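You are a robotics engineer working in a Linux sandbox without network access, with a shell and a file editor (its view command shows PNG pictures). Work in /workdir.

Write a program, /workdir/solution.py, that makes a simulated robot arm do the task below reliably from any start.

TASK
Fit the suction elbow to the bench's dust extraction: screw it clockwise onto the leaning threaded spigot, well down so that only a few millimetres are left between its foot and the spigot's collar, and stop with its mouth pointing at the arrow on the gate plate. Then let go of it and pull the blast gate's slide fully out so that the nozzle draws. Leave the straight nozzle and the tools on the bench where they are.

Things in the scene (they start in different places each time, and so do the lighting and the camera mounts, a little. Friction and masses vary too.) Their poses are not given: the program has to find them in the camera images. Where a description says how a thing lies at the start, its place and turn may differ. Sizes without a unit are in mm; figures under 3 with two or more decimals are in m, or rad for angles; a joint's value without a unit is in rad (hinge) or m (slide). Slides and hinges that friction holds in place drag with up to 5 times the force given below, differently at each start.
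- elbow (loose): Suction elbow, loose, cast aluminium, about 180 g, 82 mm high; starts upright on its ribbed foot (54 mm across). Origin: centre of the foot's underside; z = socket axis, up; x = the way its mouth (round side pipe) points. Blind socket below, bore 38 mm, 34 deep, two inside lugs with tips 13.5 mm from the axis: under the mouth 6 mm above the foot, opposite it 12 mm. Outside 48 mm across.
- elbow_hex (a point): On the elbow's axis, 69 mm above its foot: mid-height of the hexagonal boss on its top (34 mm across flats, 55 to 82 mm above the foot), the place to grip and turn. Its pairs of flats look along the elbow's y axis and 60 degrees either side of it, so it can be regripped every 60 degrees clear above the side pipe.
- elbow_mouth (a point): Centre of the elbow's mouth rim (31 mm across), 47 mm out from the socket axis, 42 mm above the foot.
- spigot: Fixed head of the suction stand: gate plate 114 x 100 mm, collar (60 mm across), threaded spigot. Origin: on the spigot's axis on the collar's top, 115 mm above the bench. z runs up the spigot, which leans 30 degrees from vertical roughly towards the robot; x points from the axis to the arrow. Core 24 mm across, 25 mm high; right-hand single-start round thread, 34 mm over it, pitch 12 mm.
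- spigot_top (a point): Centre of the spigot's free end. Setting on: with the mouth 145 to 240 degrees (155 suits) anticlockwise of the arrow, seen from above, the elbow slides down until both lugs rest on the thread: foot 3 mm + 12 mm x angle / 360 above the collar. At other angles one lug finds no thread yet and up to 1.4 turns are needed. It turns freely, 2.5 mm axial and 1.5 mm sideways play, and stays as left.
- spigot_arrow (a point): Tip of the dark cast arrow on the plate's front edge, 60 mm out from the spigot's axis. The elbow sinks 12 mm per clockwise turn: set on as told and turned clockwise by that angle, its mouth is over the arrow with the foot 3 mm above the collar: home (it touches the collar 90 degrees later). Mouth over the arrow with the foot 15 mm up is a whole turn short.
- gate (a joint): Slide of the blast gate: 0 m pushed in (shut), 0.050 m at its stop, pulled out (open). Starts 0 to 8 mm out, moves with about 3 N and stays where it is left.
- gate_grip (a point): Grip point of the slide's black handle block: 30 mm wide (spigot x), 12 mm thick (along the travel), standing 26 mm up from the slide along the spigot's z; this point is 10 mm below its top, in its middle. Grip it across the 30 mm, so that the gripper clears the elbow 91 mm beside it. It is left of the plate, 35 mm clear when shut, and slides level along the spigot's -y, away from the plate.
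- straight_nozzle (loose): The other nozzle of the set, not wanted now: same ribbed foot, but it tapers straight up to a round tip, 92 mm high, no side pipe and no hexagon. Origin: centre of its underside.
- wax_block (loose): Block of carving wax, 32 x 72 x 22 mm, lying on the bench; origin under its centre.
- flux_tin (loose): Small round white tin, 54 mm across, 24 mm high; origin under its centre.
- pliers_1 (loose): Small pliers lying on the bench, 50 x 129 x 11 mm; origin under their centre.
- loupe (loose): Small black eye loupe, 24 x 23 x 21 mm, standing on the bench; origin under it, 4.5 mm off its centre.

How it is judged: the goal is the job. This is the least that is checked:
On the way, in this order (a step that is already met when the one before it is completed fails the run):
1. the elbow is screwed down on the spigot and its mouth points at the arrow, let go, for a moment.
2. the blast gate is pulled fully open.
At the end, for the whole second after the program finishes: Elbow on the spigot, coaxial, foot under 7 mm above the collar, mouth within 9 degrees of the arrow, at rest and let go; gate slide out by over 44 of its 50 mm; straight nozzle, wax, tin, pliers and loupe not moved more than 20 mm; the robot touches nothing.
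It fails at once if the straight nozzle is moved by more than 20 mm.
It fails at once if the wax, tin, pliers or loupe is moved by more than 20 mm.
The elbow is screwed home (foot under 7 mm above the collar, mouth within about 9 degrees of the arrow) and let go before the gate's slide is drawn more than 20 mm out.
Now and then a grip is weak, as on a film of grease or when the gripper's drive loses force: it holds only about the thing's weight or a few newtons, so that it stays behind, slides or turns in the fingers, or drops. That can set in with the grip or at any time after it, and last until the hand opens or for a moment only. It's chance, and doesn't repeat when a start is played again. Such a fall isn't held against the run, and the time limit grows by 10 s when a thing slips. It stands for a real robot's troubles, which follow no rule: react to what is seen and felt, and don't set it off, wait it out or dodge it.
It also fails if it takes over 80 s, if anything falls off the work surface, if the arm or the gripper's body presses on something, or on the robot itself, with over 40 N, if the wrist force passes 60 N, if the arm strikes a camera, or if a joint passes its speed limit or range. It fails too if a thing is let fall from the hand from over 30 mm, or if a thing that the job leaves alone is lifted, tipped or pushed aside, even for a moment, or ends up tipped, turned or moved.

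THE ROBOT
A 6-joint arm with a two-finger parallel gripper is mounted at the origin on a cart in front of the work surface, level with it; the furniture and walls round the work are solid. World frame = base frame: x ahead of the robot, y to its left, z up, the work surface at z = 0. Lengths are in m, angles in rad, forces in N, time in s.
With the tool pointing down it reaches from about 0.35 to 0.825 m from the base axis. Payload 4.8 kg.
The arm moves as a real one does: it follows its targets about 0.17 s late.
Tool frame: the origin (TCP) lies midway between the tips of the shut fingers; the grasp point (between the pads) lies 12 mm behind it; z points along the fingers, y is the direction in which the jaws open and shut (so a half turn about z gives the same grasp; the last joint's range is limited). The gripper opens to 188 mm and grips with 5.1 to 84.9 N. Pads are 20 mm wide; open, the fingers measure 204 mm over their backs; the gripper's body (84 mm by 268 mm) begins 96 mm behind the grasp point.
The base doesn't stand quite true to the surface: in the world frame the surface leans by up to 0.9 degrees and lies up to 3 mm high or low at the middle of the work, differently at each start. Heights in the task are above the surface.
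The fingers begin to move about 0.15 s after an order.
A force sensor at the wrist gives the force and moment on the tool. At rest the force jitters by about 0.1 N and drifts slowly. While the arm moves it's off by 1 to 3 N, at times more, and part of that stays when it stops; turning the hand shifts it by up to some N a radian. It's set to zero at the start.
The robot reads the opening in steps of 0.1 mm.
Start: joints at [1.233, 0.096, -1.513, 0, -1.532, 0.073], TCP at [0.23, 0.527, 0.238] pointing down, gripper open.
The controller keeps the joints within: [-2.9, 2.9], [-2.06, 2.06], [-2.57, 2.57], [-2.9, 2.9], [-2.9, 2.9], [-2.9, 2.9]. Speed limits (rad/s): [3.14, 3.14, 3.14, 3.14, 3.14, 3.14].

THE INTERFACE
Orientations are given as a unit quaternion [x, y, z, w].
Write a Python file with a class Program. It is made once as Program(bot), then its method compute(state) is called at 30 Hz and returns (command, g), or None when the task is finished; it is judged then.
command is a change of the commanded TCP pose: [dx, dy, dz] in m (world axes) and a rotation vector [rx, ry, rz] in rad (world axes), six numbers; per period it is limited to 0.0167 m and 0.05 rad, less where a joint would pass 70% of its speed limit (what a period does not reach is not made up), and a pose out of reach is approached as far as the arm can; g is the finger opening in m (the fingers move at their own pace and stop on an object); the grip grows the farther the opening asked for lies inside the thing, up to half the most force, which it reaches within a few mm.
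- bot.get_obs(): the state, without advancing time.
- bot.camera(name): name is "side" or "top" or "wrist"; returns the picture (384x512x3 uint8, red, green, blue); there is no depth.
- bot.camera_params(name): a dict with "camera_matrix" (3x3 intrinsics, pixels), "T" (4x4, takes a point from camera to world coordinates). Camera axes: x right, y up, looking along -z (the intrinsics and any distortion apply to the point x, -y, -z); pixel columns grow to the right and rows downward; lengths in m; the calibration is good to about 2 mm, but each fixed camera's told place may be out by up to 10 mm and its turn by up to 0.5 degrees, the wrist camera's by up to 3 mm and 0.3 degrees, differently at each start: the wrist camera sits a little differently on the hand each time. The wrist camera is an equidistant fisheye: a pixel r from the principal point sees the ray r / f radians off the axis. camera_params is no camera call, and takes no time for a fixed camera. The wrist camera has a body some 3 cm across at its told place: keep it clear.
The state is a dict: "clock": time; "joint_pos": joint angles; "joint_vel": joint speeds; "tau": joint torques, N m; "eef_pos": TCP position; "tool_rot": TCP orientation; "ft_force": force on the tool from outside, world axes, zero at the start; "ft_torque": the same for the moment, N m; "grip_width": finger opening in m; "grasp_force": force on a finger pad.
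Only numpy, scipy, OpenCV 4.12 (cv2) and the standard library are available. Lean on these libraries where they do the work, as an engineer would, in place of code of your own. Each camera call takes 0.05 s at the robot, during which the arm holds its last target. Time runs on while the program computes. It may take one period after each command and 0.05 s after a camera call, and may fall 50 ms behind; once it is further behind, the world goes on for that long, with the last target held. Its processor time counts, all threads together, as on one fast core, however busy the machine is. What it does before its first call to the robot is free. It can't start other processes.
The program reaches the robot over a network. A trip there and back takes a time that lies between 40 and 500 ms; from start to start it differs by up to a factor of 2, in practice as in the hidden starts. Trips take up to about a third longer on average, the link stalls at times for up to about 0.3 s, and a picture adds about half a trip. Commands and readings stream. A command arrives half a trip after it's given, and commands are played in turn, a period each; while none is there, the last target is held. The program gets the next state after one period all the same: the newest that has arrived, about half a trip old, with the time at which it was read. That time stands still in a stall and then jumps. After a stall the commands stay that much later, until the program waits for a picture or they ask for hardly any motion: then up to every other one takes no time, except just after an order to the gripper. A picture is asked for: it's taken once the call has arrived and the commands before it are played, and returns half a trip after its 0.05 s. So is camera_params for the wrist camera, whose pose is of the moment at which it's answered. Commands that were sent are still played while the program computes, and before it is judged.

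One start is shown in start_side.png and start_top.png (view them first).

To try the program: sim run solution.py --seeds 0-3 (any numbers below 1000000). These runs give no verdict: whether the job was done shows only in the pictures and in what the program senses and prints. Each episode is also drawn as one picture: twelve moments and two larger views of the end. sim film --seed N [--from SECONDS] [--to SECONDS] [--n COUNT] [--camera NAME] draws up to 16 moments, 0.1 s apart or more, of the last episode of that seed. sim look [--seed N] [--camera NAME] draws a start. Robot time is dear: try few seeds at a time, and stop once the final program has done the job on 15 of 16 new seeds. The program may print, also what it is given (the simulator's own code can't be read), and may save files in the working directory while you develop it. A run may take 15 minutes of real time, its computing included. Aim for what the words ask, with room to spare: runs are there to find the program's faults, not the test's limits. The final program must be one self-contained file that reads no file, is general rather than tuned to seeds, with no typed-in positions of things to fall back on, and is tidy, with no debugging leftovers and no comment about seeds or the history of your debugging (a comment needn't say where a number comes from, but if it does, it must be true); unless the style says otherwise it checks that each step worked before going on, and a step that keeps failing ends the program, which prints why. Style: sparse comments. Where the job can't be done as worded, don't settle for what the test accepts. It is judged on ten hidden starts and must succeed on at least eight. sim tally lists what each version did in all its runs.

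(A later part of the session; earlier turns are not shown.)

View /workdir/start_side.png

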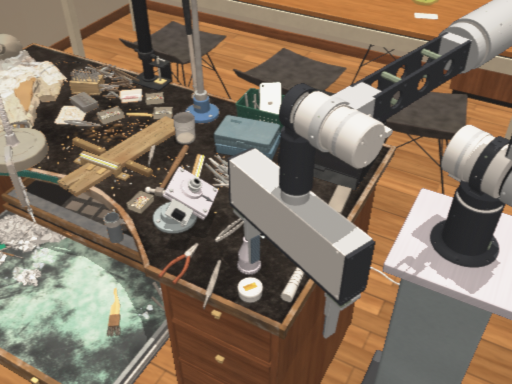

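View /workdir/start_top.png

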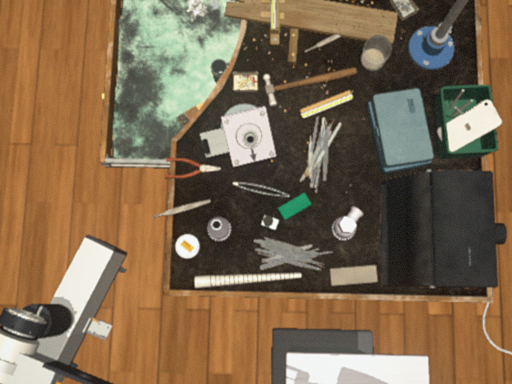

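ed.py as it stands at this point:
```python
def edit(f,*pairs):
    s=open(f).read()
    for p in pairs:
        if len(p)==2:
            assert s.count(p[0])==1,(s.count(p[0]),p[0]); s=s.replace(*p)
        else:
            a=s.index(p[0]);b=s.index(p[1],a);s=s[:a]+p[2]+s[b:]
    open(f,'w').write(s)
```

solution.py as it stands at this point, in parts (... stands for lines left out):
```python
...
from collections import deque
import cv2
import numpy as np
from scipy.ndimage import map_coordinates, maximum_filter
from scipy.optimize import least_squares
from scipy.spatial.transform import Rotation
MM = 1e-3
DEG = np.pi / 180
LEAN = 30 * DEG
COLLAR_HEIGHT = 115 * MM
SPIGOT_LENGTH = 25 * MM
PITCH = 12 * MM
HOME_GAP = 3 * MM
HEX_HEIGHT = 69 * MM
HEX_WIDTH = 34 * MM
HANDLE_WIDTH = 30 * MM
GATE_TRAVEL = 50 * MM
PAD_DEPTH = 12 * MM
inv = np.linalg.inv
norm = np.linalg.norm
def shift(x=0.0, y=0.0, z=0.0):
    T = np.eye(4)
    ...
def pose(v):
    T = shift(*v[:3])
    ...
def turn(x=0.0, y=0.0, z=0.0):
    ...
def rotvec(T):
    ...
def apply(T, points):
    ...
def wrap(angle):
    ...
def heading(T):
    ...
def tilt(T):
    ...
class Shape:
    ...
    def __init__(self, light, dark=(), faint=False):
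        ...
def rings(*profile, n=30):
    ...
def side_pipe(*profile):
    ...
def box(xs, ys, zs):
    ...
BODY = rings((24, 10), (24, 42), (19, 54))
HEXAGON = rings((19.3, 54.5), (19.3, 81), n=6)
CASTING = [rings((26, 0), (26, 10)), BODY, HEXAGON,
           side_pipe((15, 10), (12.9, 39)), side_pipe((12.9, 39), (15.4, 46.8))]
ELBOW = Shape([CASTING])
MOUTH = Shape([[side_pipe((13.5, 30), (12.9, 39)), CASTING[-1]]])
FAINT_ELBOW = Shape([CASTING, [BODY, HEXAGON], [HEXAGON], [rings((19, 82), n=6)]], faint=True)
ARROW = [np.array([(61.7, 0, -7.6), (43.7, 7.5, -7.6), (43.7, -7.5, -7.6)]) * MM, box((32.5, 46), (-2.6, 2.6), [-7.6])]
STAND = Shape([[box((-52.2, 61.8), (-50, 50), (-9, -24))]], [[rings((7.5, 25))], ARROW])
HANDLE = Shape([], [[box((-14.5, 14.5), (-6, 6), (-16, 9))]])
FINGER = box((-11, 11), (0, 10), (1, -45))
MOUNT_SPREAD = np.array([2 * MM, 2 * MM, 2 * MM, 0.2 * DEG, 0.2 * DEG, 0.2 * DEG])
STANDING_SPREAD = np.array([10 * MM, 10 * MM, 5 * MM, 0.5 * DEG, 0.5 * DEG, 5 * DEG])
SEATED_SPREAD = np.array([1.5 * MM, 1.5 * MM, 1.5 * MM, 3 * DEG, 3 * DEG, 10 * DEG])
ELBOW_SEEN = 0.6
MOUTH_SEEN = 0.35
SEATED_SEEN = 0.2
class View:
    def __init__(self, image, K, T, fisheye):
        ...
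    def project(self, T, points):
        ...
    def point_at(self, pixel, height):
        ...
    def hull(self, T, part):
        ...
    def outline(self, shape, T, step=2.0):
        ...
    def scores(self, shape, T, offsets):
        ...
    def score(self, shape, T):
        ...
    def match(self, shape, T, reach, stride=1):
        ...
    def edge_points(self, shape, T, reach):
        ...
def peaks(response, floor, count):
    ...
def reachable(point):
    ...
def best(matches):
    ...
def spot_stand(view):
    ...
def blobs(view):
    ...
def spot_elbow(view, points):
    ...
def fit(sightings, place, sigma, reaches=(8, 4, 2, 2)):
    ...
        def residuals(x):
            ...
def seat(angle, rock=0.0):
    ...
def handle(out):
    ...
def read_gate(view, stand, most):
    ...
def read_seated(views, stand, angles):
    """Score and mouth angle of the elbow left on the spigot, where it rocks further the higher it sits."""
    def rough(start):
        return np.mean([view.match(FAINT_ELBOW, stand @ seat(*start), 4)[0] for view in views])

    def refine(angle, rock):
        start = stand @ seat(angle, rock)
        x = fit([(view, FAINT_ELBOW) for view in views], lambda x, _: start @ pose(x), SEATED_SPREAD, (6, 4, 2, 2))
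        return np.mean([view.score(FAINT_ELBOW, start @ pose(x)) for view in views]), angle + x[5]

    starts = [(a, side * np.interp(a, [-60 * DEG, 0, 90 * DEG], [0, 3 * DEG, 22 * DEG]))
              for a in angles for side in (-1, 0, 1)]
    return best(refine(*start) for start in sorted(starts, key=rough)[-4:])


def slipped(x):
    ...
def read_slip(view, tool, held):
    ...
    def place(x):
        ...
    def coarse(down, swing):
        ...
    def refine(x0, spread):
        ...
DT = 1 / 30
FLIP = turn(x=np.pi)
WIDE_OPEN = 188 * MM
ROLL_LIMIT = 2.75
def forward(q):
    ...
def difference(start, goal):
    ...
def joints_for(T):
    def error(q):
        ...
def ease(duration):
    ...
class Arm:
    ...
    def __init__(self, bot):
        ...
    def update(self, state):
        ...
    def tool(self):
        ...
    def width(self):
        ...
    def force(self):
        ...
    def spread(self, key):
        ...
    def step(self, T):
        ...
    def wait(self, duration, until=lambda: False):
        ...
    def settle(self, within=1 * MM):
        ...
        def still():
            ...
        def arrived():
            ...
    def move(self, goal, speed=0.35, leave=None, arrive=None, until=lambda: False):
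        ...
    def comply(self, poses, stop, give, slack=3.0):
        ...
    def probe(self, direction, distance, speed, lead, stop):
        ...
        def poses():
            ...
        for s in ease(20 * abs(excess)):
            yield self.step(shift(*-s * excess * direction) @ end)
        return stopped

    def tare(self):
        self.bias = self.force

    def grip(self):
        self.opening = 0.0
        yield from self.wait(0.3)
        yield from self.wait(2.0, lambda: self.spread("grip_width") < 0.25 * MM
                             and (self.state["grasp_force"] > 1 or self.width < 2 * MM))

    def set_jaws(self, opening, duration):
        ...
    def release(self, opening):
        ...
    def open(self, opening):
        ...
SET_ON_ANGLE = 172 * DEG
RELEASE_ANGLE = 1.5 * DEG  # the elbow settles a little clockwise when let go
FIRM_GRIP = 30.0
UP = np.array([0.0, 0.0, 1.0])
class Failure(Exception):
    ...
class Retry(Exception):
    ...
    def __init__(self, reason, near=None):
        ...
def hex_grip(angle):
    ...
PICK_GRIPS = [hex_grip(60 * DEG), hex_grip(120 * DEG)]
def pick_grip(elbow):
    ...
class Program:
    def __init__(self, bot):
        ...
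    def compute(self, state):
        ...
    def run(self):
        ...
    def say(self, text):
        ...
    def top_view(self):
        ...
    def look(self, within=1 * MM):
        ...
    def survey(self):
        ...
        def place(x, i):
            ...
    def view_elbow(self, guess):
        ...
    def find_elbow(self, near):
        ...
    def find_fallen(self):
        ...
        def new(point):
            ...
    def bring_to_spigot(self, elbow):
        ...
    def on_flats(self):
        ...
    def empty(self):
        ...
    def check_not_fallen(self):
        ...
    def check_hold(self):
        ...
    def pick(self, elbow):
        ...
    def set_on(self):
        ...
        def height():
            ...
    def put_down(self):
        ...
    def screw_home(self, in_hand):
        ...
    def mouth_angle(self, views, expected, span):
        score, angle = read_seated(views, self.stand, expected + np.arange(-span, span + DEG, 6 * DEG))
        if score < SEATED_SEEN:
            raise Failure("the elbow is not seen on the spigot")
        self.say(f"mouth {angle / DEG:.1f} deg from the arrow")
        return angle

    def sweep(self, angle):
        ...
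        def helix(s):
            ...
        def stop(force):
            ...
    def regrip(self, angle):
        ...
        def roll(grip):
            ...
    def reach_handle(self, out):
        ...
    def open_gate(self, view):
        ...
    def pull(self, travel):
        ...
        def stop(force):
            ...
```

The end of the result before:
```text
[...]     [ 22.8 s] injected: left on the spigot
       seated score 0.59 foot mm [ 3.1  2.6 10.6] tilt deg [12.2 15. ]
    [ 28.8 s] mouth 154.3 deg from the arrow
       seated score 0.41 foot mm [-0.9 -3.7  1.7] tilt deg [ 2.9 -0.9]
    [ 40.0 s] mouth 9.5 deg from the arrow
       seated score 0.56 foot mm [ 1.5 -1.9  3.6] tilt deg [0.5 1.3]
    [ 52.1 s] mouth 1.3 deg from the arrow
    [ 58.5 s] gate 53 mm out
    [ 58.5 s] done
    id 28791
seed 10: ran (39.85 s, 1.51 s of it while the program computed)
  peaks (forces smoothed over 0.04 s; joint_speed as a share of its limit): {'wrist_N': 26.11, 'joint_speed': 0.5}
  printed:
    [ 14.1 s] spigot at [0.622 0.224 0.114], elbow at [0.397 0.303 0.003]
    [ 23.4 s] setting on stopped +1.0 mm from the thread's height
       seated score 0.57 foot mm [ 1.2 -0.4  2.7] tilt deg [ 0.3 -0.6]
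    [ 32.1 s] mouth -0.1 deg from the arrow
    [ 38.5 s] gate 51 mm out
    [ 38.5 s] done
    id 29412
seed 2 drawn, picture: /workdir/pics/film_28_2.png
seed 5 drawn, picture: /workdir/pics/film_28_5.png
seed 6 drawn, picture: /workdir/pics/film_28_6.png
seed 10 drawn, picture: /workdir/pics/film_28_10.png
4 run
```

```bash
cd /workdir; python3 - <<'E'
from ed import edit
edit('solution.py',
('"""Score and mouth angle of the elbow left','"""Score, mouth angle and pose of the elbow left'),
('''        return np.mean([view.score(FAINT_ELBOW, start @ pose(x)) for view in views]), angle + x[5]
''','''        T = start @ pose(x)
        return np.mean([view.score(FAINT_ELBOW, T) for view in views]), angle + x[5], inv(stand) @ T
'''),
('score, angle = read_seated','score, angle, elbow = read_seated'),
('''deg from the arrow")
        return angle''','''deg from the arrow, foot {elbow[2, 3] / MM:.1f} mm above the collar, "
                 f"{tilt(elbow) / DEG:.1f} deg off the axis")
        return angle'''),
("# Starting","# Starting") if False else ('''    def grip(self):''','''    def grip(self):'''))
E
cat solution.py; awk 'length>120' solution.py; python3 -m pyflakes solution.py
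```

```bash
cd /workdir; sed -n '270,450p' solution.py
```

```text
"""Screws the suction elbow onto the leaning spigot, then pulls the blast gate open."""
from collections import deque

import cv2
import numpy as np
from scipy.ndimage import map_coordinates, maximum_filter
from scipy.optimize import least_squares
from scipy.spatial.transform import Rotation

MM = 1e-3
DEG = np.pi / 180
LEAN = 30 * DEG
COLLAR_HEIGHT = 115 * MM
SPIGOT_LENGTH = 25 * MM
PITCH = 12 * MM
HOME_GAP = 3 * MM
HEX_HEIGHT = 69 * MM
HEX_WIDTH = 34 * MM
HANDLE_WIDTH = 30 * MM
GATE_TRAVEL = 50 * MM
PAD_DEPTH = 12 * MM
inv = np.linalg.inv
norm = np.linalg.norm


# ---------------------------------------------------------------- geometry

def shift(x=0.0, y=0.0, z=0.0):
    T = np.eye(4)
    T[:3, 3] = x, y, z
    return T


def pose(v):
    T = shift(*v[:3])
    T[:3, :3] = cv2.Rodrigues(np.array(v[3:], float))[0]
    return T


def turn(x=0.0, y=0.0, z=0.0):
    return pose([0, 0, 0, x, y, z])


def rotvec(T):
    return Rotation.from_matrix(T[:3, :3]).as_rotvec()


def apply(T, points):
    return points @ T[:3, :3].T + T[:3, 3]


def wrap(angle):
    return (angle + np.pi) % (2 * np.pi) - np.pi


def heading(T):
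    return np.arctan2(T[1, 0], T[0, 0])


def tilt(T):
    return np.arccos(np.clip(T[2, 2], -1, 1))


# ---------------------------------------------------------------- shapes

class Shape:
    """Groups of convex parts. A faint shape may be lighter or darker than what lies behind it."""

    def __init__(self, light, dark=(), faint=False):
        self.groups = [(1, parts) for parts in light] + [(-1, parts) for parts in dark]
        self.faint = faint


def rings(*profile, n=30):
    a = np.arange(n) * 2 * np.pi / n
    return np.vstack([np.c_[r * np.cos(a), r * np.sin(a), np.full(n, z)] for r, z in profile]) * MM


def side_pipe(*profile):
    return apply(shift(z=42 * MM) @ turn(y=np.pi / 2), rings(*profile, n=20))


def box(xs, ys, zs):
    return np.array([(x, y, z) for x in xs for y in ys for z in zs]) * MM


BODY = rings((24, 10), (24, 42), (19, 54))
HEXAGON = rings((19.3, 54.5), (19.3, 81), n=6)
CASTING = [rings((26, 0), (26, 10)), BODY, HEXAGON,
           side_pipe((15, 10), (12.9, 39)), side_pipe((12.9, 39), (15.4, 46.8))]
ELBOW = Shape([CASTING])
MOUTH = Shape([[side_pipe((13.5, 30), (12.9, 39)), CASTING[-1]]])
FAINT_ELBOW = Shape([CASTING, [BODY, HEXAGON], [HEXAGON], [rings((19, 82), n=6)]], faint=True)
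ARROW = [np.array([(61.7, 0, -7.6), (43.7, 7.5, -7.6), (43.7, -7.5, -7.6)]) * MM, box((32.5, 46), (-2.6, 2.6), [-7.6])]
STAND = Shape([[box((-52.2, 61.8), (-50, 50), (-9, -24))]], [[rings((7.5, 25))], ARROW])
HANDLE = Shape([], [[box((-14.5, 14.5), (-6, 6), (-16, 9))]])
FINGER = box((-11, 11), (0, 10), (1, -45))


# ---------------------------------------------------------------- vision

MOUNT_SPREAD = np.array([2 * MM, 2 * MM, 2 * MM, 0.2 * DEG, 0.2 * DEG, 0.2 * DEG])
STANDING_SPREAD = np.array([10 * MM, 10 * MM, 5 * MM, 0.5 * DEG, 0.5 * DEG, 5 * DEG])
SEATED_SPREAD = np.array([1.5 * MM, 1.5 * MM, 1.5 * MM, 3 * DEG, 3 * DEG, 10 * DEG])
ELBOW_SEEN = 0.6
MOUTH_SEEN = 0.35
SEATED_SEEN = 0.2


class View:
    def __init__(self, image, K, T, fisheye):
        self.K, self.T, self.fisheye = K, T, fisheye
        self.from_world = np.diag([1, -1, -1, 1]) @ inv(T)
        self.hidden = []
        # The weakest colour channel keeps bare metal bright and dims wood and paint.
        self.grey = np.minimum.reduce(cv2.split(image)).astype(np.float32)
        soft = cv2.GaussianBlur(np.log(self.grey + 30), (0, 0), 0.9)
        slope = (cv2.Sobel(soft, -1, 1, 0) + 1j * cv2.Sobel(soft, -1, 0, 1)).ravel() / 8
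        self.edges = {False: slope / (abs(slope) + 0.06), True: slope / (abs(slope) + 0.012)}

    def project(self, T, points):
        q = apply(self.from_world @ T, points)
        r = np.hypot(q[:, 0], q[:, 1]) + 1e-12
        scale = np.arctan2(r, q[:, 2]) / r if self.fisheye else 1 / q[:, 2]
        return q[:, :2] * scale[:, None] * np.diag(self.K)[:2] + self.K[:2, 2]

    def point_at(self, pixel, height):
        x, y = (pixel - self.K[:2, 2]) / np.diag(self.K)[:2]
        r = np.hypot(x, y) + 1e-12
        ray = self.T[:3, :3] @ [x, -y, -r / np.tan(r) if self.fisheye else -1]
        return self.T[:3, 3] + ray * (height - self.T[2, 3]) / ray[2]

    def hull(self, T, part):
        uv = self.project(T, part)
        order = cv2.convexHull(uv.astype(np.float32), returnPoints=False).ravel()
        order = np.append(order, order[0])
        sides = np.diff(uv[order], axis=0)
        return part[order], uv[order], sides[:, ::-1] * [1, -1] / (norm(sides, axis=1)[:, None] + 1e-12)

    def outline(self, shape, T, step=2.0):
        """Model points on the shape's visible outline, their pixels and light-to-dark normals."""
        found = []
        for contrast, parts in shape.groups:
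            hulls = [self.hull(T, part) for part in parts]
            for i, (corners, pixels, normals) in enumerate(hulls):
                arc = np.append(0, np.cumsum(norm(np.diff(pixels, axis=0), axis=1)))
                at = np.arange(step / 2, arc[-1], step)
                points = np.column_stack([np.interp(at, arc, c) for c in corners.T])
                uv = self.project(T, points)
                seen = np.all((uv > 3) & (uv < np.array(self.grey.shape[::-1]) - 4), axis=1)
                for _, px, n in hulls[:i] + hulls[i + 1:] + self.hidden:
                    seen &= (uv @ n.T - np.sum(px[:-1] * n, axis=1)).max(axis=1) > 0
                found.append((points[seen], uv[seen], contrast * normals[np.searchsorted(arc, at) - 1][seen]))
        return [np.vstack(column) for column in zip(*found)]

    def scores(self, shape, T, offsets):
        """Agreement, up to 1, of the picture's edges with the outline moved by each pixel offset."""
        _, uv, normals = self.outline(shape, T)
        flat = [1, self.grey.shape[1]]
        index = np.rint(uv).astype(int) @ flat + np.dot(offsets, flat)[:, None]
        edges = self.edges[shape.faint].take(index, mode="clip") * (normals @ [1, -1j])
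        votes = abs(edges.real) - abs(edges.imag) if shape.faint else -edges.real
        return votes.sum(axis=1) / max(len(uv), 30)

    def score(self, shape, T):
        return self.scores(shape, T, [(0, 0)])[0]

    def match(self, shape, T, reach, stride=1):
        """The best score within reach pixels, and the pose slid level to that place."""
        offsets = np.mgrid[-reach:reach + 1:stride, -reach:reach + 1:stride].reshape(2, -1).T
        scores = self.scores(shape, T, offsets)
        origin = self.project(T, np.zeros((1, 3)))[0] + offsets[scores.argmax()]
        return scores.max(), shift(*(self.point_at(origin, T[2, 3]) - T[:3, 3])) @ T

    def edge_points(self, shape, T, reach):
        """Pairs each outline point with the sharpest step in brightness along its normal."""
        points, uv, normals = self.outline(shape, T)
        s = np.arange(-reach - 1, reach + 1.01, 0.25)
        lines = uv[:, None] + s[:, None] * normals[:, None]
        profile = map_coordinates(self.grey, [lines[..., 1], lines[..., 0]], order=1, mode="nearest")
        inner, outer, s = profile[:, :-8], profile[:, 8:], s[4:-4]
        drop = abs(inner - outer) if shape.faint else inner - outer
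        peak = (drop / (np.minimum(inner, outer) + 150)).argmax(axis=1)
        strength = drop[np.arange(len(uv)), peak]
        weight = np.maximum(drop - 0.5 * strength[:, None], 1e-6) * (abs(s - s[peak][:, None]) < 1.8)
        offset = weight @ s / weight.sum(axis=1)
        good = (strength > (6 if shape.faint else 12)) & (abs(s[peak]) < reach)
        return points[good], (uv + offset[:, None] * normals)[good], normals[good]


def peaks(response, floor, count):
    rows, cols = np.nonzero((response == maximum_filter(response, 15)) & (response > floor))
    return np.c_[cols, rows][np.argsort(-response[rows, cols])][:count].astype(float)


def reachable(point):
    return 0.28 < np.hypot(*point[:2]) < 0.85 and abs(np.arctan2(point[1], point[0])) < 55 * DEG


def best(matches):
    return max(matches, key=lambda m: m[0], default=(0.0, None))


def spot_stand(view):
    """Tries the stand's outline at every small dark hole that could be the spigot's bore."""
    holes = cv2.morphologyEx(np.log(view.grey + 30), cv2.MORPH_BLACKHAT,
                             cv2.getStructuringElement(cv2.MORPH_ELLIPSE, (11, 11)))
    blur = lambda s: cv2.GaussianBlur(holes, (0, 0), s)
    tops = [view.point_at(p, COLLAR_HEIGHT + SPIGOT_LENGTH * np.cos(LEAN)) for p in peaks(blur(2) - blur(5), 0.1, 40)]
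    return best(view.match(STAND, shift(*top) @ turn(z=np.arctan2(-top[1], -top[0]) + yaw) @ turn(y=LEAN)
                           @ shift(z=-SPIGOT_LENGTH), 2)
                for top in list(filter(reachable, tops))[:5] for yaw in np.arange(-60, 61, 4) * DEG)


def blobs(view):
    """Places of the bright patches that are about as thick as the elbow."""
    mask = cv2.GaussianBlur(view.grey, (0, 0), 0.8) > 70
    depth = cv2.GaussianBlur(cv2.distanceTransform(mask.astype(np.uint8), cv2.DIST_L2, 5), (0, 0), 1)
    for pixel in peaks(depth, 4, 200):
        point = view.point_at(pixel, 35 * MM)
        radius = depth[int(pixel[1]), int(pixel[0])] * norm(point - view.T[:3, 3]) / view.K[0, 0]
        if reachable(point) and 14 * MM < radius < 38 * MM:
            yield point


def spot_elbow(view, points):
    return best(view.match(ELBOW, shift(x, y) @ turn(z=yaw), 7)
                for x, y, _ in points for yaw in np.arange(0, 360, 12) * DEG)


def fit(sightings, place, sigma, reaches=(8, 4, 2, 2)):
    """Fits parameters x (prior spread sigma) so that place(x, i) lays sighting i's shape on its picture."""
    x = np.zeros(len(sigma))
    for reach in reaches:
        pairs = [view.edge_points(shape, place(x * sigma, i), reach) for i, (view, shape) in enumerate(sightings)]

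        def residuals(x):
            misses = np.concatenate([np.sum((view.project(place(x * sigma, i), p) - uv) * n, axis=1)
                                     for i, ((view, _), (p, uv, n)) in enumerate(zip(sightings, pairs))])
            scale = reach / 4
            return np.r_[np.sign(misses) * scale * np.sqrt(np.log1p((misses / scale) ** 2)), 0.5 * x]

        x = least_squares(residuals, x, max_nfev=8).x
    return x * sigma


def seat(angle, rock=0.0):
    """The elbow on the thread in the stand's frame: mouth anticlockwise of the arrow, rocked on its two lugs."""
    lugs = shift(z=9 * MM)
    return shift(z=HOME_GAP + PITCH * angle / (2 * np.pi)) @ turn(z=angle) @ lugs @ turn(x=rock) @ inv(lugs)


def handle(out):
    return shift(0, -91 * MM - out, 1 * MM)


def read_gate(view, stand, most):
    stand = view.match(STAND, stand, 4)[1]
    outs = np.arange(0, most, 0.5 * MM)
    scores = [view.score(HANDLE, stand @ handle(out)) for out in outs]
    return outs[np.argmax(scores)]


def read_seated(views, stand, angles):
    """Score, mouth angle and pose of the elbow left on the spigot, where it rocks further the higher it sits."""
    def rough(start):
        return np.mean([view.match(FAINT_ELBOW, stand @ seat(*start), 4)[0] for view in views])

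    def refine(angle, rock):
        start = stand @ seat(angle, rock)
        x = fit([(view, FAINT_ELBOW) for view in views], lambda x, _: start @ pose(x), SEATED_SPREAD, (6, 4, 2, 2))
        T = start @ pose(x)
        return np.mean([view.score(FAINT_ELBOW, T) for view in views]), angle + x[5], inv(stand) @ T

    starts = [(a, side * np.interp(a, [-60 * DEG, 0, 90 * DEG], [0, 3 * DEG, 22 * DEG]))
              for a in angles for side in (-1, 0, 1)]
    return best(refine(*start) for start in sorted(starts, key=rough)[-4:])


def slipped(x):
    """The ways the elbow can move between the pads: along them, down them and about their axis."""
    return shift(x[0], 0, x[1] - PAD_DEPTH) @ turn(y=x[2]) @ shift(z=PAD_DEPTH)


def read_slip(view, tool, held):
    """How the elbow has moved from the pose held in the hand; zeros if the picture shows no change."""
    def place(x):
        return tool @ slipped(x) @ held

    def coarse(down, swing):
        along = np.arange(-8, 8.1, 0.7) * MM
        centre = apply(place([0, down, swing]), np.array([0, 0, 55 * MM]))
        uv = view.project(np.eye(4), centre + np.outer(np.append(along, 0), tool[:3, 0]))
        scores = view.scores(FAINT_ELBOW, place([0, down, swing]), np.rint(uv[:-1] - uv[-1]).astype(int))
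        return scores.max(), np.array([along[scores.argmax()], down, swing])

    def refine(x0, spread):
        x = fit([(view, FAINT_ELBOW)], lambda x, _: shift(*x[3] * tool[:3, 1]) @ place(x0 + x[:3]),
                np.array([*spread, 0.5 * MM]), (3, 2))
        return view.match(FAINT_ELBOW, place(x0 + x[:3]), 1)[0], x0 + x[:3]

    slides = [np.array([0, d * MM, 0]) for d in range(-4, 23)]
    slide_score, slide = refine(max(slides, key=lambda x: view.score(FAINT_ELBOW, place(x))), (0, 3 * MM, 0))
    _, start = best(coarse(d * MM, a * DEG) for d in range(-6, 19, 6) for a in range(-30, 31, 5))
    free_score, free = refine(start, (2 * MM, 4 * MM, 4 * DEG))
    if free_score > slide_score + 0.1:
        return free
    return slide if abs(slide[1]) > 2.5 * MM else np.zeros(3)


# ---------------------------------------------------------------- arm

DT = 1 / 30
FLIP = turn(x=np.pi)
WIDE_OPEN = 188 * MM
ROLL_LIMIT = 2.75


def forward(q):
    return (shift(z=0.2439) @ turn(z=q[0]) @ shift(y=0.0108) @ turn(y=q[1]) @ shift(z=0.3863) @ turn(y=-q[2])
            @ shift(z=0.5367) @ turn(z=q[3]) @ shift(y=-0.0526) @ turn(y=-q[4]) @ shift(z=0.3692)
            @ turn(z=q[5] + np.pi))


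def difference(start, goal):
    return np.r_[goal[:3, 3] - start[:3, 3], rotvec(goal @ inv(start))]


def joints_for(T):
    def error(q):
        return (forward([*q, 0]) - T)[:3, 2:].ravel()

    q = least_squares(error, [np.arctan2(T[1, 3], T[0, 3]), 0, -1.9, 0, -1.1], method="lm", xtol=1e-4).x
    return np.r_[q, heading(inv(forward([*q, 0])) @ T)]


def ease(duration):
    """Progress from 0 to 1, a value per period, with a smooth start and stop."""
    n = max(2, round(duration / DT))
    t = (np.arange(n) + 0.5) / n
    rate = np.sin(np.pi / 2 * np.minimum(np.minimum(t, 1 - t) / min(0.5, 0.5 / (n * DT)), 1)) ** 2
    return np.cumsum(rate) / rate.sum()


class Arm:
    """Motions are generators that yield one command per period."""

    def __init__(self, bot):
        self.bot = bot
        self.state = None
        self.target = None
        self.bias = np.zeros(3)
        self.opening = WIDE_OPEN
        self.recent = deque(maxlen=5)

    def update(self, state):
        if self.state is None or state["clock"] > self.state["clock"]:
            self.state = state
            self.recent.append(state)

    @property
    def tool(self):
        return pose([*self.state["eef_pos"], *Rotation.from_quat(self.state["tool_rot"]).as_rotvec()])

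    @property
    def width(self):
        return self.state["grip_width"]

    @property
    def force(self):
        return np.mean([s["ft_force"] for s in self.recent][-3:], axis=0)
< truncated lines 372-561 >
....tool @ self.mount, True)
        view.hidden = [view.hull(arm.tool @ turn(z=a) @ shift(y=arm.width / 2), FINGER) for a in (0, np.pi)]
        return view

    def survey(self):
        """Finds stand and elbow from above, then measures them and the camera's mount with the wrist camera."""
        arm = self.arm
        self.first_top = self.top_view()
        score, stand = spot_stand(self.first_top)
        _, guess = spot_elbow(self.first_top, blobs(self.first_top))
        if score < 0.4 or guess is None:
            raise Failure("the top camera does not show the stand and the elbow")
        column, row = self.first_top.project(stand, SPIGOT_LENGTH * UP[None])[0]
        self.bore_pixel = round(row), round(column)
        yield from arm.wait(0.2)
        yield from arm.wait(1.0, lambda: arm.spread("eef_pos") < 0.2 * MM)
        self.park = arm.target = arm.tool

        side = np.copysign(80 * DEG, joints_for(guess @ pick_grip(guess))[5])
        views = []
        for roll in (np.pi + side, np.pi - side):
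            yield from arm.move(stand @ turn(z=roll) @ shift(-35 * MM, 0, 65 * MM) @ FLIP, arrive=0.06 * stand[:3, 2])
            views.append((yield from self.look()))
        _, stand = best(views[0].match(STAND, stand @ turn(y=-LEAN) @ turn(z=a * DEG) @ turn(y=LEAN), 36, 2)
                        for a in (-4, 0, 4))
        elbow, elbow_views = yield from self.view_elbow(guess)
        if elbow is None:
            raise Failure("the wrist camera does not confirm the elbow")

        sightings = [(v, STAND) for v in views] + [(v, ELBOW) for v in elbow_views]

        def place(x, i):
            view, shape = sightings[i]
            thing = stand @ pose(x[6:12]) if shape is STAND else elbow @ pose(x[12:])
            return view.T @ pose(x[:6]) @ inv(view.T) @ thing

        x = fit(sightings, place, np.concatenate([MOUNT_SPREAD, STANDING_SPREAD, STANDING_SPREAD]))
        score = np.mean([view.score(shape, place(x, i)) for i, (view, shape) in enumerate(sightings[:2])])
        if score < 0.5:
            raise Failure("the stand's outline does not fit the wrist pictures")
        self.mount = self.mount @ inv(pose(x[:6]))
        self.stand, self.spot = stand @ pose(x[6:12]), elbow @ pose(x[12:])
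        self.say(f"spigot at {self.stand[:3, 3].round(3)}, elbow at {self.spot[:3, 3].round(3)}")
        return self.spot

    def view_elbow(self, guess):
        """Two wrist pictures of the upright elbow and its rough pose, or None if it is not there."""
        arm = self.arm
        arm.opening = max(arm.opening, 80 * MM)
        yield from arm.move(guess @ pick_grip(guess) @ shift(-60 * MM, 0, -115 * MM), leave=0.08 * UP)
        arm.opening = 80 * MM
        first = yield from self.look()
        score, elbow = best(first.match(ELBOW, guess @ turn(z=a * DEG), 36, 2) for a in range(-180, 180, 6))
        if score < ELBOW_SEEN or first.match(MOUTH, elbow, 2)[0] < MOUTH_SEEN:
            return None, []
        yield from arm.move(elbow @ pick_grip(elbow) @ shift(z=-40 * MM), 0.2)
        return elbow, [first, (yield from self.look())]

    def find_elbow(self, near):
        """Measures the elbow again after it left the hand. Returns None if it landed on the spigot."""
        elbow = None
        if near is not None:
            elbow, views = yield from self.view_elbow(near)
        if elbow is None:
            near = yield from self.find_fallen()
            if near is None:
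                return None
            elbow, views = yield from self.view_elbow(near)
        if elbow is None:
            raise Failure("the fallen elbow is not standing upright")
        return elbow @ pose(fit([(v, ELBOW) for v in views], lambda x, _: elbow @ pose(x), STANDING_SPREAD))

    def find_fallen(self):
        """Clears the top camera's view and returns the elbow's rough pose, or None if it landed on the spigot."""
        arm = self.arm
        yield from arm.open(80 * MM)
        yield from arm.move(self.park, leave=-0.2 * arm.target[:3, 2])
        yield from arm.settle(5 * MM)
        view = self.top_view()
        change = cv2.GaussianBlur(np.log((view.grey + 30) / (self.first_top.grey + 30)), (0, 0), 1)
        if change[self.bore_pixel] > 0.6:
            return None

        def new(point):
            column, row = np.rint(view.project(np.eye(4), point[None])[0]).astype(int)
            gain = cv2.getRectSubPix(change, (25, 25), (int(column), int(row)))
            return np.mean(gain > 0.4) > 0.15 or norm(point[:2] - self.spot[:2, 3]) < 40 * MM

        points = list(filter(new, blobs(view)))
        if not points:
            raise Failure("the fallen elbow is not to be seen")
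        return spot_elbow(view, points)[1]

    # Carrying

    def bring_to_spigot(self, elbow):
        """Gets the elbow onto the spigot. Returns whether it is still in the hand."""
        near = None
        for attempt in range(4):
            try:
                if attempt:
                    elbow = yield from self.find_elbow(near)
                if elbow is None:
                    return False
                yield from self.pick(elbow)
                yield from self.set_on()
                return True
            except Retry as retry:
                self.say(retry)
                near = retry.near
        raise Failure("could not get the elbow onto the spigot")

    def on_flats(self):
        return abs(self.arm.width - HEX_WIDTH) < 1.3 * MM

    def empty(self):
        return self.arm.width < 20 * MM

    def check_not_fallen(self):
        if self.empty():
            raise Retry("the elbow fell out of the hand")

    def check_hold(self):
        """Looks at the elbow in the hand, updates its pose there and returns the slip."""
        self.check_not_fallen()
        view = yield from self.look(3 * MM)
        self.check_not_fallen()
        slip = read_slip(view, self.arm.tool, self.held)
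        if slip.any():
            self.held = slipped(slip) @ self.held
            self.say(f"the elbow slid {slip[1] / MM:.0f} mm and swung {slip[2] / DEG:.0f} deg in the fingers")
        return slip

    def pick(self, elbow):
        arm = self.arm
        grip = min(PICK_GRIPS, key=lambda g: norm(rotvec(inv(arm.target) @ elbow @ g)))
        self.held = inv(grip)
        yield from arm.move(elbow @ grip, 0.1)
        yield from arm.settle()
        yield from arm.grip()
        if self.on_flats():
            yield from arm.move(shift(z=12 * MM) @ elbow @ grip, 0.05)
            slip = yield from self.check_hold()
            if not slip.any() and arm.state["grasp_force"] > FIRM_GRIP:
                return
            arm.tare()
            yield from arm.probe(-UP, 10 * MM, 12 * MM, 3.5 * MM, lambda f: f[2] > 2)
        yield from arm.open(80 * MM)
        raise Retry("the grip on the elbow did not hold", elbow)

    def set_on(self):
        arm = self.arm
        axis = self.stand[:3, 2]
        seated = self.stand @ seat(SET_ON_ANGLE)
        above = seated @ shift(z=35 * MM)

        def height():
            return (inv(seated) @ arm.tool @ self.held)[2, 3]

        yield from arm.move(above @ inv(self.held), 0.25, 0.24 * UP, 0.05 * axis, self.empty)
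        for nudge in (0, 2.5 * MM, -2.5 * MM):
            if abs((yield from self.check_hold())[2]) > 6 * DEG or not self.on_flats():
                break
            yield from arm.move(seated @ shift(z=20 * MM) @ inv(self.held) @ shift(x=nudge), 0.06)
            yield from arm.settle(2 * MM)
            arm.tare()
            touched = yield from arm.probe(-axis, 30 * MM, 11 * MM, 3.5 * MM,
                                           lambda f: f @ axis > 4 or norm(f) > 20 or self.empty())
            yield from arm.wait(0.2)
            self.check_not_fallen()
            if height() > 4.5 * MM:
                yield from self.check_hold()
            self.say(f"setting on stopped {height() / MM:+.1f} mm from the thread's height")
            if touched and height() < 4.5 * MM and self.on_flats():
                return
            yield from arm.move(above @ inv(self.held), 0.06)
        raise Retry("put the elbow down to grip it anew", (yield from self.put_down()))

    def put_down(self):
        arm = self.arm
        grip = hex_grip(np.round(heading(inv(self.held)) / (60 * DEG)) * 60 * DEG)
        over = shift(z=32 * MM) @ self.spot @ pick_grip(self.spot)
        yield from arm.move(over, 0.25, 0.03 * self.stand[:3, 2], 0.22 * UP, self.empty)
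        self.held = inv(grip)
        _, down, swing = yield from self.check_hold()
        # The elbow rights itself from a small tilt, so the hand only takes out the rest.
        level = over @ inv(slipped([0, down, swing - np.clip(swing, -8 * DEG, 8 * DEG)]))
        yield from arm.move(shift(z=-18 * MM) @ level, 0.06)
        yield from arm.settle(3 * MM)
        arm.tare()
        yield from arm.probe(-UP, 20 * MM, 12 * MM, 3.5 * MM, lambda f: f[2] > 3)
        yield from arm.open(80 * MM)
        elbow = arm.tool @ self.held
        return shift(*elbow[:2, 3], self.spot[2, 3]) @ turn(z=heading(elbow))

    # Screwing

    def screw_home(self, in_hand):
        """Turns the elbow home, lets go and checks it. Ends at the gate's handle and returns the view from there."""
        arm = self.arm
        angle = SET_ON_ANGLE
        if not in_hand:
            yield from arm.move(self.stand @ turn(z=angle + 60 * DEG) @ shift(z=135 * MM) @ FLIP, leave=0.1 * UP)
            angle = self.mouth_angle([(yield from self.look())], angle, 120 * DEG)
        for attempt in range(5):
            if attempt or not in_hand:
                yield from self.regrip(angle)
            angle = yield from self.sweep(angle)
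            if abs(angle - RELEASE_ANGLE) > 3 * DEG and self.on_flats():
                angle = yield from self.sweep(angle)
            gap = (inv(self.stand) @ arm.tool @ self.held)[2, 3]
            felt_home = abs(angle - RELEASE_ANGLE) < 3 * DEG and gap < HOME_GAP + PITCH / 2
            yield from arm.release(90 * MM)
            yield from arm.move(arm.target @ shift(z=-45 * MM), 0.15)
            views = [(yield from self.look(2 * MM))]
            if felt_home:
                yield from self.reach_handle(read_gate(views[0], self.stand, 10 * MM))
                views.append((yield from self.look()))
            angle = self.mouth_angle(views, angle, 66 * DEG)
            if felt_home and abs(angle) < 5 * DEG:
                return views[-1]
        raise Failure("the elbow does not screw home")

    def mouth_angle(self, views, expected, span):
        score, angle, elbow = read_seated(views, self.stand, expected + np.arange(-span, span + DEG, 6 * DEG))
        if score < SEATED_SEEN:
            raise Failure("the elbow is not seen on the spigot")
        self.say(f"mouth {angle / DEG:.1f} deg from the arrow, foot {elbow[2, 3] / MM:.1f} mm above the collar, "
                 f"{tilt(elbow) / DEG:.1f} deg off the axis")
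        return angle

    def sweep(self, angle):
        """Follows the thread towards the arrow as far as the last joint allows. Returns the angle left."""
        arm = self.arm
        start = arm.target @ self.held
        axis = self.stand[:3, 2]
        amount = min(angle - RELEASE_ANGLE, ROLL_LIMIT - arm.state["joint_pos"][5])

        def helix(s):
            # It starts high in the thread's play, unloaded, and ends low and downhill, where the elbow will rest.
            offset = self.stand[:3, :3] @ [s * MM, 0, (2 - 2.3 * s) * MM - PITCH * s * amount / (2 * np.pi)]
            return shift(*offset) @ start @ turn(z=-s * amount) @ inv(self.held)

        def stop(force):
            return norm(force) > 42 or abs(arm.state["ft_torque"] @ axis) > 1.2 or not self.on_flats()

        give = np.eye(3) - 0.8 * np.outer(axis, axis)
        if (yield from arm.comply(map(helix, ease(abs(amount) / 1.1 + 0.5)), stop, give)):
            self.say("the elbow turned in the fingers or jammed")
        yield from arm.wait(0.2)
        yield from arm.wait(1.5, lambda: arm.spread("joint_pos") < 0.002)
        expected = angle - amount / 2
        return expected + wrap(heading(inv(self.stand) @ arm.tool @ self.held) - expected)

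    def regrip(self, angle):
        """Grips across the direction in which the elbow rocks, so that the closing jaws set it upright."""
        arm = self.arm
        axis = self.stand[:3, 2]
        elbow = self.stand @ seat(angle)

        def roll(grip):
            joint = joints_for(elbow @ grip)[5]
            return joint if abs(joint) < ROLL_LIMIT and angle > 0.5 else abs(joint)

        grip = min(hex_grip(0), hex_grip(np.pi), key=roll)
        self.held = inv(grip)
        arm.opening = 110 * MM
        over = elbow @ grip @ shift(z=-40 * MM)
        rise = difference(arm.target, over)[:3] @ axis
        if rise > 10 * MM:
            yield from arm.move(shift(*rise * axis) @ arm.target, 0.2)
        yield from arm.move(over, 0.2)
        yield from arm.move(elbow @ grip @ shift(z=-1 * MM), 0.08)
        yield from arm.settle()
        arm.tare()
        yield from arm.set_jaws(HEX_WIDTH, 1.2)
        yield from arm.grip()

    # The gate

    def reach_handle(self, out):
        self.arm.opening = 64 * MM
        axis = self.stand[:3, 2]
        goal = self.stand @ handle(out) @ shift(z=3 * MM - PAD_DEPTH) @ turn(z=np.pi / 2) @ FLIP
        drop = difference(goal, self.arm.target)[:3] @ axis
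        yield from self.arm.move(goal, 0.2, difference(self.arm.target, goal)[:3] + drop * axis, drop * axis)

    def open_gate(self, view):
        arm = self.arm
        out = read_gate(view, self.stand, 12 * MM)
        for attempt in range(4):
            if attempt:
                yield from self.reach_handle(out)
                yield from arm.settle()
            arm.tare()
            yield from arm.grip()
            yield from self.pull(GATE_TRAVEL - out)
            yield from arm.open(60 * MM)
            yield from arm.move(arm.target @ shift(z=-40 * MM), 0.15)
            out = read_gate((yield from self.look()), self.stand, GATE_TRAVEL + 4 * MM)
            self.say(f"gate {out / MM:.0f} mm out")
            if out > GATE_TRAVEL - 2.5 * MM:
                return
        raise Failure("the gate does not open")

    def pull(self, travel):
        """Draws the slide until its stop is felt as a rise over the drag."""
        arm = self.arm
        outward = -self.stand[:3, 1]
        origin = arm.state["eef_pos"]
        drag = deque([0.0], maxlen=12)

        def stop(force):
            resistance = -force @ outward
            if (arm.state["eef_pos"] - origin) @ outward < travel - 3 * MM:
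                drag.append(resistance)
            elif resistance > max(np.median(drag) + 4, 0 if travel > 10 * MM else 19):
                return True
            return norm(force) > 32 or abs(arm.width - HANDLE_WIDTH) > 3 * MM

        yield from arm.probe(outward, travel + 4 * MM, 28 * MM, 35 * MM, stop)
```

```text
        start = stand @ seat(angle, rock)
        x = fit([(view, FAINT_ELBOW) for view in views], lambda x, _: start @ pose(x), SEATED_SPREAD, (6, 4, 2, 2))
        T = start @ pose(x)
        return np.mean([view.score(FAINT_ELBOW, T) for view in views]), angle + x[5], inv(stand) @ T

    starts = [(a, side * np.interp(a, [-60 * DEG, 0, 90 * DEG], [0, 3 * DEG, 22 * DEG]))
              for a in angles for side in (-1, 0, 1)]
    return best(refine(*start) for start in sorted(starts, key=rough)[-4:])


def slipped(x):
    """The ways the elbow can move between the pads: along them, down them and about their axis."""
    return shift(x[0], 0, x[1] - PAD_DEPTH) @ turn(y=x[2]) @ shift(z=PAD_DEPTH)


def read_slip(view, tool, held):
    """How the elbow has moved from the pose held in the hand; zeros if the picture shows no change."""
    def place(x):
        return tool @ slipped(x) @ held

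    def coarse(down, swing):
        along = np.arange(-8, 8.1, 0.7) * MM
        centre = apply(place([0, down, swing]), np.array([0, 0, 55 * MM]))
        uv = view.project(np.eye(4), centre + np.outer(np.append(along, 0), tool[:3, 0]))
        scores = view.scores(FAINT_ELBOW, place([0, down, swing]), np.rint(uv[:-1] - uv[-1]).astype(int))
        return scores.max(), np.array([along[scores.argmax()], down, swing])

    def refine(x0, spread):
        x = fit([(view, FAINT_ELBOW)], lambda x, _: shift(*x[3] * tool[:3, 1]) @ place(x0 + x[:3]),
                np.array([*spread, 0.5 * MM]), (3, 2))
        return view.match(FAINT_ELBOW, place(x0 + x[:3]), 1)[0], x0 + x[:3]

    slides = [np.array([0, d * MM, 0]) for d in range(-4, 23)]
    slide_score, slide = refine(max(slides, key=lambda x: view.score(FAINT_ELBOW, place(x))), (0, 3 * MM, 0))
    _, start = best(coarse(d * MM, a * DEG) for d in range(-6, 19, 6) for a in range(-30, 31, 5))
    free_score, free = refine(start, (2 * MM, 4 * MM, 4 * DEG))
    if free_score > slide_score + 0.1:
        return free
    return slide if abs(slide[1]) > 2.5 * MM else np.zeros(3)


# ---------------------------------------------------------------- arm

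DT = 1 / 30
FLIP = turn(x=np.pi)
WIDE_OPEN = 188 * MM
ROLL_LIMIT = 2.75


def forward(q):
    return (shift(z=0.2439) @ turn(z=q[0]) @ shift(y=0.0108) @ turn(y=q[1]) @ shift(z=0.3863) @ turn(y=-q[2])
            @ shift(z=0.5367) @ turn(z=q[3]) @ shift(y=-0.0526) @ turn(y=-q[4]) @ shift(z=0.3692)
            @ turn(z=q[5] + np.pi))


def difference(start, goal):
    return np.r_[goal[:3, 3] - start[:3, 3], rotvec(goal @ inv(start))]


def joints_for(T):
    def error(q):
        return (forward([*q, 0]) - T)[:3, 2:].ravel()

    q = least_squares(error, [np.arctan2(T[1, 3], T[0, 3]), 0, -1.9, 0, -1.1], method="lm", xtol=1e-4).x
    return np.r_[q, heading(inv(forward([*q, 0])) @ T)]


def ease(duration):
    """Progress from 0 to 1, a value per period, with a smooth start and stop."""
    n = max(2, round(duration / DT))
    t = (np.arange(n) + 0.5) / n
    rate = np.sin(np.pi / 2 * np.minimum(np.minimum(t, 1 - t) / min(0.5, 0.5 / (n * DT)), 1)) ** 2
    return np.cumsum(rate) / rate.sum()


class Arm:
    """Motions are generators that yield one command per period."""

    def __init__(self, bot):
        self.bot = bot
        self.state = None
        self.target = None
        self.bias = np.zeros(3)
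        self.opening = WIDE_OPEN
        self.recent = deque(maxlen=5)

    def update(self, state):
        if self.state is None or state["clock"] > self.state["clock"]:
            self.state = state
            self.recent.append(state)

    @property
    def tool(self):
        return pose([*self.state["eef_pos"], *Rotation.from_quat(self.state["tool_rot"]).as_rotvec()])

    @property
    def width(self):
        return self.state["grip_width"]

    @property
    def force(self):
        return np.mean([s["ft_force"] for s in self.recent][-3:], axis=0)

    def spread(self, key):
        return np.max(np.ptp([s[key] for s in self.recent], axis=0))

    def step(self, T):
        command, self.target = difference(self.target, T), T
        return command

    def wait(self, duration, until=lambda: False):
        for _ in range(round(duration / DT)):
            if until():
                return
            yield np.zeros(6)

    def settle(self, within=1 * MM):
        """Waits for the arm to arrive and makes up what the controller dropped on the way."""
        def still():
            return self.spread("eef_pos") < 0.4 * within

        def arrived():
            miss = difference(self.tool, self.target)
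            return norm(miss[:3]) < within and norm(miss[3:]) < 8 * within and still()

        yield from self.wait(1.8, arrived)
        if still() and norm(difference(self.tool, self.target) * [1, 1, 1, 0.1, 0.1, 0.1]) > 2 * within:
            goal, self.target = self.target, self.tool
            yield from self.move(goal)
            yield from self.wait(1.8, arrived)

    def move(self, goal, speed=0.35, leave=None, arrive=None, until=lambda: False):
        """Moves to goal, rolling the hand the way that stays within the last joint's range.

        leave and arrive are offsets from the two ends that bend the path into a Bezier curve.
        """
        start = self.target
        roll = 0.0
        if norm(difference(start, goal)[3:]) > 0.1:
            roll = joints_for(goal)[5] - joints_for(start)[5]
        swing = difference(start, goal @ turn(z=-roll))[3:]
        a, b = start[:3, 3], goal[:3, 3]
        knots = [a, a + ((b - a) / 3 if leave is None else leave), b + ((a - b) / 3 if arrive is None else arrive), b]
        t = np.linspace(0, 1, 60)
        curve = np.c_[(1 - t) ** 3, 3 * t * (1 - t) ** 2, 3 * t ** 2 * (1 - t), t ** 3] @ knots
        arc = np.append(0, np.cumsum(norm(np.diff(curve, axis=0), axis=1)))
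        cruise = max(arc[-1] / speed, norm(swing + roll * start[:3, 2]) / 1.4, abs(roll) / 1.8)
        for s in ease(cruise + np.clip(cruise, 0.3, 0.5)):
            if until():
                return
            T = turn(*s * swing) @ start @ turn(z=s * roll)
            T[:3, 3] = [np.interp(s * arc[-1], arc, c) for c in curve.T]
            yield self.step(T)

    def comply(self, poses, stop, give, slack=3.0):
        """Follows poses, yielding to force in the directions that give passes. True if stop(force) ended it."""
        offset = np.zeros(3)
        for T in poses:
            force = self.force - self.bias
            if stop(force):
                return True
            push = give @ force
            offset += push / (norm(push) + 1e-9) * np.clip(norm(push) - slack, 0, 15) * 0.3 * MM * DT
            yield self.step(shift(*offset) @ T)
        return False

    def probe(self, direction, distance, speed, lead, stop):
        """Advances until stop(force) or until the hand has covered distance, then takes the load off.

        The target never leads the measured pose by more than lead, which bounds the force on a slow link.
        """
        start, origin = self.target, self.state["eef_pos"]

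        def poses():
            asked = 0.0
            for _ in range(round((3 * distance / speed + 2) / DT)):
                made = (self.state["eef_pos"] - origin) @ direction
                if made > distance:
                    return
                asked = np.clip(made + lead, asked, asked + speed * DT)
                yield shift(*asked * direction) @ start
```

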